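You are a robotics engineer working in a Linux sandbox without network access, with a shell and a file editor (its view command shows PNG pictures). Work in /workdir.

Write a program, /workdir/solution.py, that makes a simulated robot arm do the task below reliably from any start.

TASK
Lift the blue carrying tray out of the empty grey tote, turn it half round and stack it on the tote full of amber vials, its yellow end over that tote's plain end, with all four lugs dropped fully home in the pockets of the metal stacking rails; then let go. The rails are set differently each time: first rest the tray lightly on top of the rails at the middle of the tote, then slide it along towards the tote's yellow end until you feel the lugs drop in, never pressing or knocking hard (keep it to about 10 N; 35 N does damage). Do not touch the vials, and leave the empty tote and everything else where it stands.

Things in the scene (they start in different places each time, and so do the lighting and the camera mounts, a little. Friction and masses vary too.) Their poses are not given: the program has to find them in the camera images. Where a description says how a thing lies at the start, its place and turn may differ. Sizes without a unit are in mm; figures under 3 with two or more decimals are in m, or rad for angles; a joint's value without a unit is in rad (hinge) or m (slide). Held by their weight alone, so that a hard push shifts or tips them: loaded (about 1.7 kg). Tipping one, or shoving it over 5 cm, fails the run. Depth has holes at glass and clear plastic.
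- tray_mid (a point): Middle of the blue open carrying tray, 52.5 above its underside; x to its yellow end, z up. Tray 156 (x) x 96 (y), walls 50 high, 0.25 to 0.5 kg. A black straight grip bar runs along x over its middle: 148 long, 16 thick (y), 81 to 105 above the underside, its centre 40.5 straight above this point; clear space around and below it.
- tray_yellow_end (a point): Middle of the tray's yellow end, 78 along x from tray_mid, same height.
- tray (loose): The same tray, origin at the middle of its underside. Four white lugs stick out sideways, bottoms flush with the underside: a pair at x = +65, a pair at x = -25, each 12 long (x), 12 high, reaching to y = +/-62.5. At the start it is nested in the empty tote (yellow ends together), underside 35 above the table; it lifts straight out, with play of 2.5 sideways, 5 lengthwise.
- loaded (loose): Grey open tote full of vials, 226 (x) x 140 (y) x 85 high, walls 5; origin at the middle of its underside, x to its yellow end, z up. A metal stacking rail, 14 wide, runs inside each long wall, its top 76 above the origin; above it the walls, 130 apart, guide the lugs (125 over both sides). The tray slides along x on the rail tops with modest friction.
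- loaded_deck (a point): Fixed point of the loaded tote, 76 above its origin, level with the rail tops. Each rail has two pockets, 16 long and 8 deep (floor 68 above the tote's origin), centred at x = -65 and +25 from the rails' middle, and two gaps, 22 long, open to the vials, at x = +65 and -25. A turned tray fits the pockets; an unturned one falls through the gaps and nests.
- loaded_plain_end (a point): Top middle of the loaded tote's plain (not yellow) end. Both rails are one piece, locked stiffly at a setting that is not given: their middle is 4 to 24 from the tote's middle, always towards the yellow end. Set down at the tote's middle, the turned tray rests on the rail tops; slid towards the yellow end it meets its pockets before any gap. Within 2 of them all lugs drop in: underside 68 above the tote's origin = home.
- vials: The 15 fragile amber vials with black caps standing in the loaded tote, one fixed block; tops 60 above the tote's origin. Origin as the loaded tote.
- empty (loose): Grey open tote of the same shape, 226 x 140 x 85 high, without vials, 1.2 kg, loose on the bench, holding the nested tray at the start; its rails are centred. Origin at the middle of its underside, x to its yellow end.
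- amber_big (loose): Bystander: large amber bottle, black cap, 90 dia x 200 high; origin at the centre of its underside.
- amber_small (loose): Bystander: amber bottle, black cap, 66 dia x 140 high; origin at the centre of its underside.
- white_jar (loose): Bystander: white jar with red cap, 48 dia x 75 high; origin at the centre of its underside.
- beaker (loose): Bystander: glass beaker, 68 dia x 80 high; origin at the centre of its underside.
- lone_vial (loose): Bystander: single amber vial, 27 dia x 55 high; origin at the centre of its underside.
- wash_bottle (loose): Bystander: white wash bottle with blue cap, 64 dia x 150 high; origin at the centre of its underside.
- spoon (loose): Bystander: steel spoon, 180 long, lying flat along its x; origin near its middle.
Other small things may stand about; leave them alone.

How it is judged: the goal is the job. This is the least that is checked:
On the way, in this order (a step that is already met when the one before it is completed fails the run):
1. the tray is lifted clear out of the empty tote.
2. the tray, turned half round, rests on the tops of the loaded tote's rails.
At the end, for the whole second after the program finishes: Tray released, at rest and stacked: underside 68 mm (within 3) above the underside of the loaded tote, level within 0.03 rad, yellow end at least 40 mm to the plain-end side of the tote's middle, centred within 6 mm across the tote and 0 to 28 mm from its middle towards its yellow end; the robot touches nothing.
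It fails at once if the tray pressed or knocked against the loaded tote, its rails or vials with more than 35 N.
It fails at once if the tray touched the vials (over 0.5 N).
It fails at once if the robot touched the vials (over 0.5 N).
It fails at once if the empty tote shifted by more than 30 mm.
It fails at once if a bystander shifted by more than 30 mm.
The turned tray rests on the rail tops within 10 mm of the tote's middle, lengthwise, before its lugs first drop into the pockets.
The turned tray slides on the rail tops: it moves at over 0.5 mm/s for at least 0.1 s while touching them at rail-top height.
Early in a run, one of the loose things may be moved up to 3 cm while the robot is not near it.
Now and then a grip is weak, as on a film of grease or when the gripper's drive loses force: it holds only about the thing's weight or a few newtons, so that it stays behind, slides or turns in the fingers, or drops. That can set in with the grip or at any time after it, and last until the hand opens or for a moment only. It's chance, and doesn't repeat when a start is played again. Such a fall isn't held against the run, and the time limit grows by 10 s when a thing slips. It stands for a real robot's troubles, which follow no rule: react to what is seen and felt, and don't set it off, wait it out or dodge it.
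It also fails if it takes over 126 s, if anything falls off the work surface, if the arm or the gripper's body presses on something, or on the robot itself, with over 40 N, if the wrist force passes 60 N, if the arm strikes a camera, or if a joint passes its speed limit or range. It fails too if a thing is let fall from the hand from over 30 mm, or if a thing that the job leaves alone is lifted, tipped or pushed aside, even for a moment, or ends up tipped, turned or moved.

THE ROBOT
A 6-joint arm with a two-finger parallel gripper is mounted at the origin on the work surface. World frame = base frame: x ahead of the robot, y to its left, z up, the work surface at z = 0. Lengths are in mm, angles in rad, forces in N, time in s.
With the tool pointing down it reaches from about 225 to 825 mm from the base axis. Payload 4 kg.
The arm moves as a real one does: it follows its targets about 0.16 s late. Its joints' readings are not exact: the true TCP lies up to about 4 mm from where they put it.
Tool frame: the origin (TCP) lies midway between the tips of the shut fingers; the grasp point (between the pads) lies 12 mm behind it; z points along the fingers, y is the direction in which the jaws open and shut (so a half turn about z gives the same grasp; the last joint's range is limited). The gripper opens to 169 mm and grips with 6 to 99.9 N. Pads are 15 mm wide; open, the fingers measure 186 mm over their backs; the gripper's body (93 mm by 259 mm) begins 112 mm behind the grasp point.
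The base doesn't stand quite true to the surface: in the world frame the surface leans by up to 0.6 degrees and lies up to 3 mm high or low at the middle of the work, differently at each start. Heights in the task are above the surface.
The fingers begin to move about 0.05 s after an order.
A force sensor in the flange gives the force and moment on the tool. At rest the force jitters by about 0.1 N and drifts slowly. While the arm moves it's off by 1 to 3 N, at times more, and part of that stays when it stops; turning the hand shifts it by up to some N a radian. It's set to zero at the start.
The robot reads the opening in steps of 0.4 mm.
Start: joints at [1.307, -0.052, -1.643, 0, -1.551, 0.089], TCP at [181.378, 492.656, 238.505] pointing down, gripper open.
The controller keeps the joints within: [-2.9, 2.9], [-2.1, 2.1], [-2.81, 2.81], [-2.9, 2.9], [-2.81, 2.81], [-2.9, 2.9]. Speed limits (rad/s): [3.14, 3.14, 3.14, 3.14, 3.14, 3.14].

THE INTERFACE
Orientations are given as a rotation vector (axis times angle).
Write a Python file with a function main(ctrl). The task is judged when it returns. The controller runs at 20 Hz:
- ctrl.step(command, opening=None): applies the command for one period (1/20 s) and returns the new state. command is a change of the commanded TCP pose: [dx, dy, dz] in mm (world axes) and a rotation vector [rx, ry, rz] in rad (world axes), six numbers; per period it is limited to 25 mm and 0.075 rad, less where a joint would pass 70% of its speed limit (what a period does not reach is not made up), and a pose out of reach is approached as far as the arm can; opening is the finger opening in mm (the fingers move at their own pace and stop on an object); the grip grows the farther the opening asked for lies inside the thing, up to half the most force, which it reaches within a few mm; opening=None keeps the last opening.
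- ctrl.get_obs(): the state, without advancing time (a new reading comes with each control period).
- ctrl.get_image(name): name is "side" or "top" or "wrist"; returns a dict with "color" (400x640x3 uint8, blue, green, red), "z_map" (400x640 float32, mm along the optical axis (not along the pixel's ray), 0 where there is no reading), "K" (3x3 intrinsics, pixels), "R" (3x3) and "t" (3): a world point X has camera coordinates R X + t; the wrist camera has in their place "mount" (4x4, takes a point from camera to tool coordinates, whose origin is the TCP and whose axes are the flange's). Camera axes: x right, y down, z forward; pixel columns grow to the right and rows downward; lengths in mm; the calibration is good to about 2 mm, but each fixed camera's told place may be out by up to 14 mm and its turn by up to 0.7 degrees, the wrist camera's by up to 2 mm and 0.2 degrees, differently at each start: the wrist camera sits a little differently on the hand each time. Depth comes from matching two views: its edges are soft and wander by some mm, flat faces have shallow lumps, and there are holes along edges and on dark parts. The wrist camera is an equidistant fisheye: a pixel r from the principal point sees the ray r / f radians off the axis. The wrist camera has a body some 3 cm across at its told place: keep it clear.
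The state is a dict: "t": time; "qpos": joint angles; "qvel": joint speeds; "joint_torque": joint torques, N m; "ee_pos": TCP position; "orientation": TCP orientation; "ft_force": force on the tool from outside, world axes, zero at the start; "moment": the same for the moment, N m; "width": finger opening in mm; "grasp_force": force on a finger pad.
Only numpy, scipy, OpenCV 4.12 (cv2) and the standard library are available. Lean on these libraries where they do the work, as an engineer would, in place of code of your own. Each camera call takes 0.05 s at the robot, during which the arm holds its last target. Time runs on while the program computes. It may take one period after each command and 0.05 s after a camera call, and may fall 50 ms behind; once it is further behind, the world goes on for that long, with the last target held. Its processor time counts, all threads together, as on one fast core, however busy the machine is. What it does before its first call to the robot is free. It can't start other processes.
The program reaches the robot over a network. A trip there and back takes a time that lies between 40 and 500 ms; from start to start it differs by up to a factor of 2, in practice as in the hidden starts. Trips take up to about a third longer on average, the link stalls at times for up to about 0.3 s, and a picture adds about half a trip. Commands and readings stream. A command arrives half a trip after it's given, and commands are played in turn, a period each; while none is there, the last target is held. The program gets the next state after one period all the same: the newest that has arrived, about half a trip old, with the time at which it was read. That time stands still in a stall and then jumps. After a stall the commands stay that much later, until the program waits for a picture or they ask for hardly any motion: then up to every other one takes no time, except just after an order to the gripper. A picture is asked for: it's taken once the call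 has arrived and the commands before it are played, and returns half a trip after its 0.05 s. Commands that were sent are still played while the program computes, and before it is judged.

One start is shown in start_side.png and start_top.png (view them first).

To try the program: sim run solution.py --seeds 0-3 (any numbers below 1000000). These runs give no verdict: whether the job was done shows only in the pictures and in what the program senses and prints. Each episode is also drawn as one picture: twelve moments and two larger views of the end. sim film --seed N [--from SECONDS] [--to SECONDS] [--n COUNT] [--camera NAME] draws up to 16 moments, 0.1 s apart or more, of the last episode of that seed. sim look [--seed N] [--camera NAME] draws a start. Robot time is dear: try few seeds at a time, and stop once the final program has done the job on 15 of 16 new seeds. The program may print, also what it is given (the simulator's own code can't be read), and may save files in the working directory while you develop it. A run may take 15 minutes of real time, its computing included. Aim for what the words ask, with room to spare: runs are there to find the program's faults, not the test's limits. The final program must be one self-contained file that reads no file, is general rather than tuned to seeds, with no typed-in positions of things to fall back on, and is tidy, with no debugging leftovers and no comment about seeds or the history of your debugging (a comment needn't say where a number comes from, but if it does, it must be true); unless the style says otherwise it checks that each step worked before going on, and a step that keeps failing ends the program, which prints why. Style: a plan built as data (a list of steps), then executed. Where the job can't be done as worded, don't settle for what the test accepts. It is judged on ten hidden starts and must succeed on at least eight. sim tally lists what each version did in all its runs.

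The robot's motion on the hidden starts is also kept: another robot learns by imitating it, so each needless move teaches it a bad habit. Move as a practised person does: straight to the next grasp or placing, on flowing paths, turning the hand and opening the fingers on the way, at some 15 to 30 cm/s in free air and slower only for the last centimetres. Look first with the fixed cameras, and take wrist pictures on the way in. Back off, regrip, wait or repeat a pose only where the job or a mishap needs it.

View /workdir/start_side.png

View /workdir/start_top.png

```bash
cd /workdir; ls -la; sim --help; sim run --help; sim look --help; sim film --help; python -V; nproc
```

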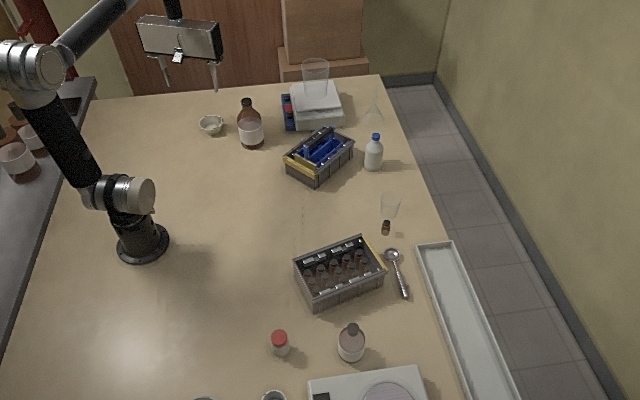

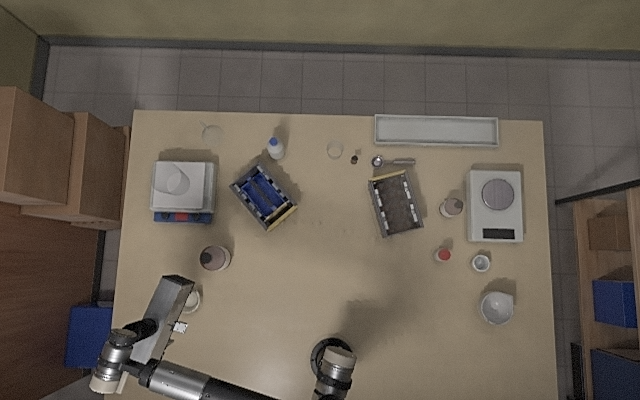

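```text
total 712
drwxr-xr-x  3 agent agent   4096 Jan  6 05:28 .
drwxr-xr-x 23 root  root    4096 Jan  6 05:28 ..
drwxr-xr-x  2 agent agent   4096 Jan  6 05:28 pics
-rw-r--r--  1 agent agent 353973 Jan  1  1970 start_side.png
-rw-r--r--  1 agent agent 358755 Jan  1  1970 start_top.png
usage: sim [-h] {run,look,film,tally} ...

positional arguments:
  {run,look,film,tally}

options:
  -h, --help            show this help message and exit
usage: sim run [-h] [--seeds SEEDS] [--film] program

positional arguments:
  program

options:
  -h, --help     show this help message and exit
  --seeds SEEDS
  --film
usage: sim look [-h] [--seed SEED] [--camera CAMERA]

options:
  -h, --help       show this help message and exit
  --seed SEED
  --camera CAMERA
usage: sim film [-h] [--seed SEED] [--from START] [--to STOP] [--n N]
                [--camera CAMERA]

options:
  -h, --help       show this help message and exit
  --seed SEED
  --from START
  --to STOP
  --n N
  --camera CAMERA
Python 3.13.15
4
```

```bash
cd /workdir; mkdir -p data; for s in 1 2 3; do sim look --seed $s; done; sim look --seed 1 --camera wrist; ls pics; python -c "import matplotlib" ; sim tally
```

```text
picture: /workdir/pics/look_1.png
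picture: /workdir/pics/look_2.png
picture: /workdir/pics/look_3.png
picture: /workdir/pics/look_4.png
look_1.png
look_2.png
look_3.png
look_4.png
no runs yet
Traceback (most recent call last):
  File "<string>", line 1, in <module>
    import matplotlib
ModuleNotFoundError: No module named 'matplotlib'
```

View /workdir/pics/look_1.png

View /workdir/pics/look_2.png

View /workdir/pics/look_3.png

View /workdir/pics/look_4.png

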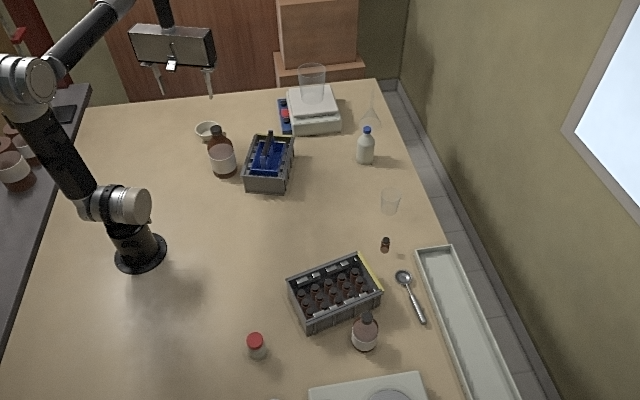

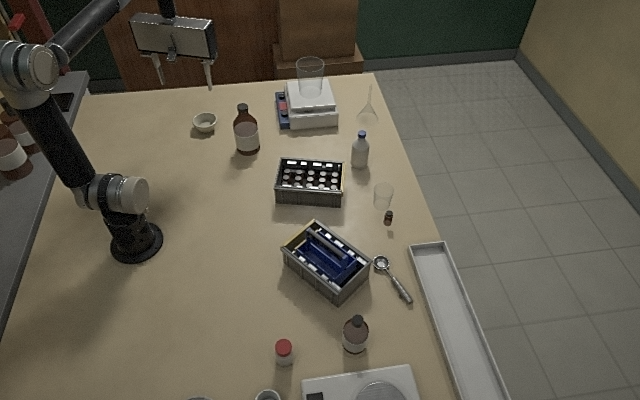

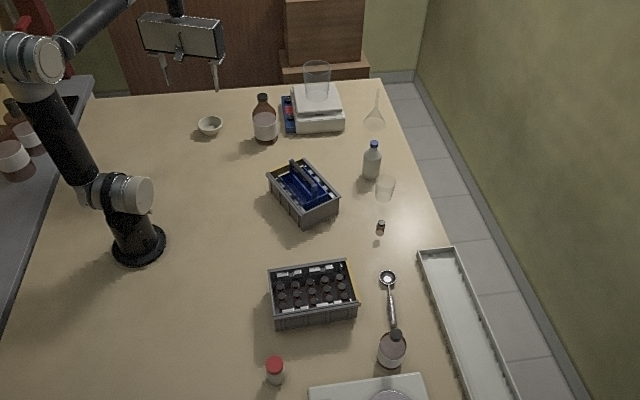

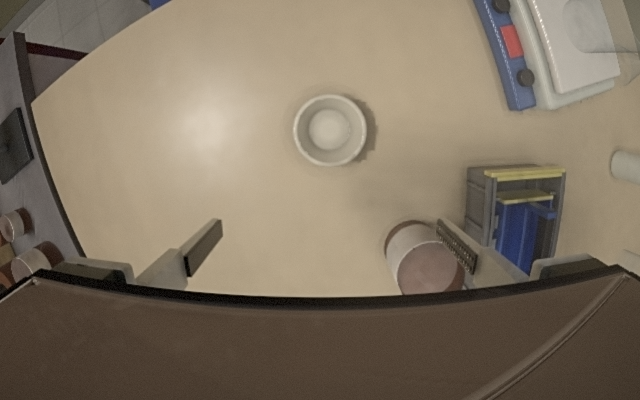

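```bash
cd /workdir; cat > probe0.py <<'E'
import numpy as np, pickle, time, os
def main(ctrl):
    o=ctrl.get_obs(); print(o)
    d={'obs':o}
    for n in ('top','side','wrist'):
        d[n]=ctrl.get_image(n); print(n, ctrl.get_obs()['t'])
    for n in ('top','side','wrist'):
        print({k:np.round(v,3).tolist() for k,v in d[n].items() if k not in('color','z_map')})
    k=len([f for f in os.listdir('/workdir/data') if f.startswith('s_')])
    pickle.dump(d,open('/workdir/data/s_%d_%d.pkl'%(k,os.getpid()),'wb'))
E
sim run probe0.py --seeds 0-5; ls data
```

```text
seed 0: ran (2.81 s)
  peaks (forces smoothed over 0.04 s; joint_speed as a share of its limit): {'wrist_N': 0.03, 'joint_speed': 0.0}
  printed:
    {'t': 0.0, 'qpos': array([ 1.30654108, -0.05252479, -1.64326659,  0.00351857, -1.54920975,
            0.08865819]), 'qvel': array([ 1.80465579e-03, -2.74195788e-04, -2.28493636e-05, -3.46728191e-04,
           -2.83306417e-04,  1.86238860e-04]), 'joint_torque': array([ 1.66676540e+00, -2.48341848e+01,  2.66657531e+01, -1.40730652e+00,
           -3.23814550e-02,  2.32566704e-02]), 'ee_pos': array([180.34131144, 493.57760263, 238.29937859]), 'orientation': array([-2.57389296e+00, -1.79475004e+00,  1.57213632e-03]), 'ft_force': array([0., 0., 0.]), 'moment': array([-3.26394619e-05, -4.59247656e-04,  2.77803683e-04]), 'grasp_force': 0.0, 'width': 168.96}
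    top 0.3333
    side 0.875
    wrist 1.3583
    {'K': [[385.506, 0.0, 319.698], [0.0, 385.506, 202.886], [0.0, 0.0, 1.0]], 'R': [[-0.013, -1.0, -0.005], [-0.991, 0.014, -0.133], [0.133, 0.003, -0.991]], 't': [40.148, 590.57, 1460.962]}
    {'K': [[445.251, 0.0, 318.745], [0.0, 445.251, 201.365], [0.0, 0.0, 1.0]], 'R': [[0.992, -0.129, -0.002], [-0.095, -0.72, -0.688], [0.088, 0.682, -0.726]], 't': [-567.048, 135.454, 1409.142]}
    {'K': [[312.004, 0.0, 320.85], [0.0, 312.004, 192.074], [0.0, 0.0, 1.0]], 'mount': [[0.001, -0.97, -0.243, 83.284], [1.0, 0.001, 0.002, -8.396], [-0.002, -0.243, 0.97, -224.373], [0.0, 0.0, 0.0, 1.0]]}
seed 1: ran (3.03 s)
  peaks (forces smoothed over 0.04 s; joint_speed as a share of its limit): {'wrist_N': 0.03, 'joint_speed': 0.0}
  printed:
    {'t': 0.0, 'qpos': array([ 1.30827796, -0.05252319, -1.64327181,  0.00346206, -1.54984335,
            0.08779488]), 'qvel': array([ 1.96301898e-04,  6.48346026e-05, -1.72170388e-04,  3.78847352e-04,
            5.08383674e-04,  7.00073586e-04]), 'joint_torque': array([ -0.11400562, -24.63933094,  26.73478716,  -1.40124432,
             0.06365947,   0.05825783]), 'ee_pos': array([179.44023716, 493.64299629, 238.29826229]), 'orientation': array([-2.57192819e+00, -1.79835839e+00,  2.28785769e-03]), 'ft_force': array([0., 0., 0.]), 'moment': array([0.00532294, 0.00354842, 0.00200574]), 'grasp_force': 0.0, 'width': 168.96}
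    top 0.3833
    side 1.0167
    wrist 1.525
    {'K': [[385.506, 0.0, 319.698], [0.0, 385.506, 202.886], [0.0, 0.0, 1.0]], 'R': [[-0.02, -1.0, -0.008], [-0.991, 0.021, -0.132], [0.132, 0.005, -0.991]], 't': [69.616, 573.771, 1477.911]}
    {'K': [[445.251, 0.0, 318.745], [0.0, 445.251, 201.365], [0.0, 0.0, 1.0]], 'R': [[0.987, -0.159, -0.03], [-0.137, -0.728, -0.671], [0.085, 0.667, -0.74]], 't': [-565.354, 158.661, 1413.033]}
    {'K': [[312.004, 0.0, 320.85], [0.0, 312.004, 192.074], [0.0, 0.0, 1.0]], 'mount': [[0.001, -0.97, -0.243, 83.284], [1.0, 0.001, 0.002, -8.396], [-0.002, -0.243, 0.97, -224.374], [0.0, 0.0, 0.0, 1.0]]}
seed 2: ran (2.68 s)
  peaks (forces smoothed over 0.04 s; joint_speed as a share of its limit): {'wrist_N': 0.02, 'joint_speed': 0.0}
  printed:
    {'t': 0.0, 'qpos': array([ 1.30672697, -0.0525228 , -1.64326832,  0.00353009, -1.54921024,
            0.08863745]), 'qvel': array([ 0.00064603, -0.00038234,  0.00042516,  0.00026808,  0.00039179,
           -0.00051778]), 'joint_torque': array([  1.71260487, -25.02275574,  26.65403873,  -1.40761407,
            -0.03495914,  -0.04187511]), 'ee_pos': array([180.2449747 , 493.61143178, 238.29679795]), 'orientation': array([-2.57370279e+00, -1.79501218e+00,  1.58929460e-03]), 'ft_force': array([0., 0., 0.]), 'moment': array([-8.17131909e-05,  7.73307103e-04,  5.83145823e-04]), 'grasp_force': 0.0, 'width': 168.96}
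    top 0.3083
    side 0.7667
    wrist 1.25
    {'K': [[385.506, 0.0, 319.698], [0.0, 385.506, 202.886], [0.0, 0.0, 1.0]], 'R': [[0.011, -1.0, 0.013], [-0.99, -0.012, -0.142], [0.142, -0.011, -0.99]], 't': [27.234, 596.213, 1485.167]}
    {'K': [[445.251, 0.0, 318.745], [0.0, 445.251, 201.365], [0.0, 0.0, 1.0]], 'R': [[0.989, -0.148, 0.014], [-0.101, -0.736, -0.669], [0.109, 0.66, -0.743]], 't': [-594.7, 140.37, 1411.373]}
    {'K': [[312.004, 0.0, 320.85], [0.0, 312.004, 192.074], [0.0, 0.0, 1.0]], 'mount': [[0.001, -0.97, -0.243, 83.282], [1.0, 0.001, 0.002, -8.396], [-0.002, -0.243, 0.97, -224.376], [0.0, 0.0, 0.0, 1.0]]}
seed 3: ran (2.69 s)
  peaks (forces smoothed over 0.04 s; joint_speed as a share of its limit): {'wrist_N': 0.03, 'joint_speed': 0.0}
  printed:
    {'t': 0.0, 'qpos': array([ 1.30532525, -0.05002417, -1.64327212,  0.00359067, -1.54920264,
            0.08893816]), 'qvel': array([-4.45410249e-04,  2.66286988e-04,  6.23418783e-04,  2.49673349e-04,
            6.96991977e-05, -2.02628369e-04]), 'joint_torque': array([ 1.91809326e-01, -2.08616684e+01,  2.66366458e+01, -1.33178579e+00,
           -1.07003428e-02, -8.32427860e-03]), 'ee_pos': array([180.91642004, 493.37406516, 236.98346505]), 'orientation': array([-2.57650849, -1.79369995,  0.00465022]), 'ft_force': array([0., 0., 0.]), 'moment': array([-0.00419046,  0.00065634,  0.00319449]), 'grasp_force': 0.0, 'width': 168.96}
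    top 0.3083
    side 0.7667
    wrist 1.2667
    {'K': [[385.506, 0.0, 319.698], [0.0, 385.506, 202.886], [0.0, 0.0, 1.0]], 'R': [[0.024, -1.0, -0.003], [-0.992, -0.023, -0.124], [0.123, 0.006, -0.992]], 't': [37.109, 567.911, 1489.226]}
    {'K': [[445.251, 0.0, 318.745], [0.0, 445.251, 201.365], [0.0, 0.0, 1.0]], 'R': [[0.989, -0.144, 0.02], [-0.093, -0.734, -0.673], [0.112, 0.664, -0.74]], 't': [-567.351, 127.59, 1377.515]}
    {'K': [[312.004, 0.0, 320.85], [0.0, 312.004, 192.074], [0.0, 0.0, 1.0]], 'mount': [[0.001, -0.97, -0.243, 83.283], [1.0, 0.001, 0.002, -8.396], [-0.002, -0.243, 0.97, -224.374], [0.0, 0.0, 0.0, 1.0]]}
seed 4: ran (3.56 s)
  peaks (forces smoothed over 0.04 s; joint_speed as a share of its limit): {'wrist_N': 0.03, 'joint_speed': 0.0}
  printed:
    {'t': 0.0, 'qpos': array([ 1.30827436, -0.05252367, -1.64533475,  0.00348279, -1.54989181,
            0.08874599]), 'qvel': array([-1.53533304e-04, -7.22267389e-05, -5.32639202e-04,  6.76040949e-05,
           -6.98067514e-04, -6.27352807e-05]), 'joint_torque': array([  0.03377832, -24.70962624,  22.18319229,  -1.38430563,
            -0.05409368,   0.06205474]), 'ee_pos': array([179.21358908, 492.82357397, 237.17473053]), 'orientation': array([-2.57388798, -1.79789243,  0.00484982]), 'ft_force': array([0., 0., 0.]), 'moment': array([ 0.00074335, -0.00139032,  0.00650602]), 'grasp_force': 0.0, 'width': 168.96}
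    top 0.5667
    side 1.275
    wrist 2.025
    {'K': [[385.506, 0.0, 319.698], [0.0, 385.506, 202.886], [0.0, 0.0, 1.0]], 'R': [[0.008, -1.0, -0.012], [-0.99, -0.006, -0.138], [0.138, 0.013, -0.99]], 't': [54.208, 584.687, 1474.254]}
    {'K': [[445.251, 0.0, 318.745], [0.0, 445.251, 201.365], [0.0, 0.0, 1.0]], 'R': [[0.996, -0.091, -0.011], [-0.074, -0.734, -0.675], [0.054, 0.673, -0.737]], 't': [-544.238, 120.919, 1462.758]}
    {'K': [[312.004, 0.0, 320.85], [0.0, 312.004, 192.074], [0.0, 0.0, 1.0]], 'mount': [[0.001, -0.97, -0.243, 83.284], [1.0, 0.001, 0.002, -8.396], [-0.002, -0.243, 0.97, -224.375], [0.0, 0.0, 0.0, 1.0]]}
seed 5: ran (2.95 s)
  peaks (forces smoothed over 0.04 s; joint_speed as a share of its limit): {'wrist_N': 0.04, 'joint_speed': 0.0}
  printed:
    {'t': 0.0, 'qpos': array([ 1.30651959, -0.05252738, -1.64535251,  0.00350883, -1.54920273,
            0.08867203]), 'qvel': array([ 0.00020823,  0.0004449 , -0.00044648, -0.00055435, -0.00019453,
            0.00020309]), 'joint_torque': array([  1.74171667, -25.20106923,  22.1046048 ,  -1.35993831,
            -0.13224016,   0.12750098]), 'ee_pos': array([180.13682635, 492.764272  , 237.16546486]), 'orientation': array([-2.57502619, -1.79546599,  0.00406052]), 'ft_force': array([0., 0., 0.]), 'moment': array([-0.00626133, -0.00220218, -0.00053418]), 'grasp_force': 0.0, 'width': 168.96}
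    top 0.4667
    side 0.9833
    wrist 1.4833
    {'K': [[385.506, 0.0, 319.698], [0.0, 385.506, 202.886], [0.0, 0.0, 1.0]], 'R': [[-0.021, -1.0, 0.004], [-0.991, 0.021, -0.131], [0.131, -0.007, -0.991]], 't': [46.496, 574.468, 1464.944]}
    {'K': [[445.251, 0.0, 318.745], [0.0, 445.251, 201.365], [0.0, 0.0, 1.0]], 'R': [[0.987, -0.16, -0.018], [-0.128, -0.712, -0.691], [0.098, 0.684, -0.723]], 't': [-551.556, 176.45, 1413.808]}
    {'K': [[312.004, 0.0, 320.85], [0.0, 312.004, 192.074], [0.0, 0.0, 1.0]], 'mount': [[0.001, -0.97, -0.243, 83.282], [1.0, 0.001, 0.002, -8.396], [-0.002, -0.243, 0.97, -224.375], [0.0, 0.0, 0.0, 1.0]]}
6 run
s_0_1107.pkl
s_1_1106.pkl
s_2_1109.pkl
s_3_1108.pkl
s_4_1640.pkl
s_5_1638.pkl
```

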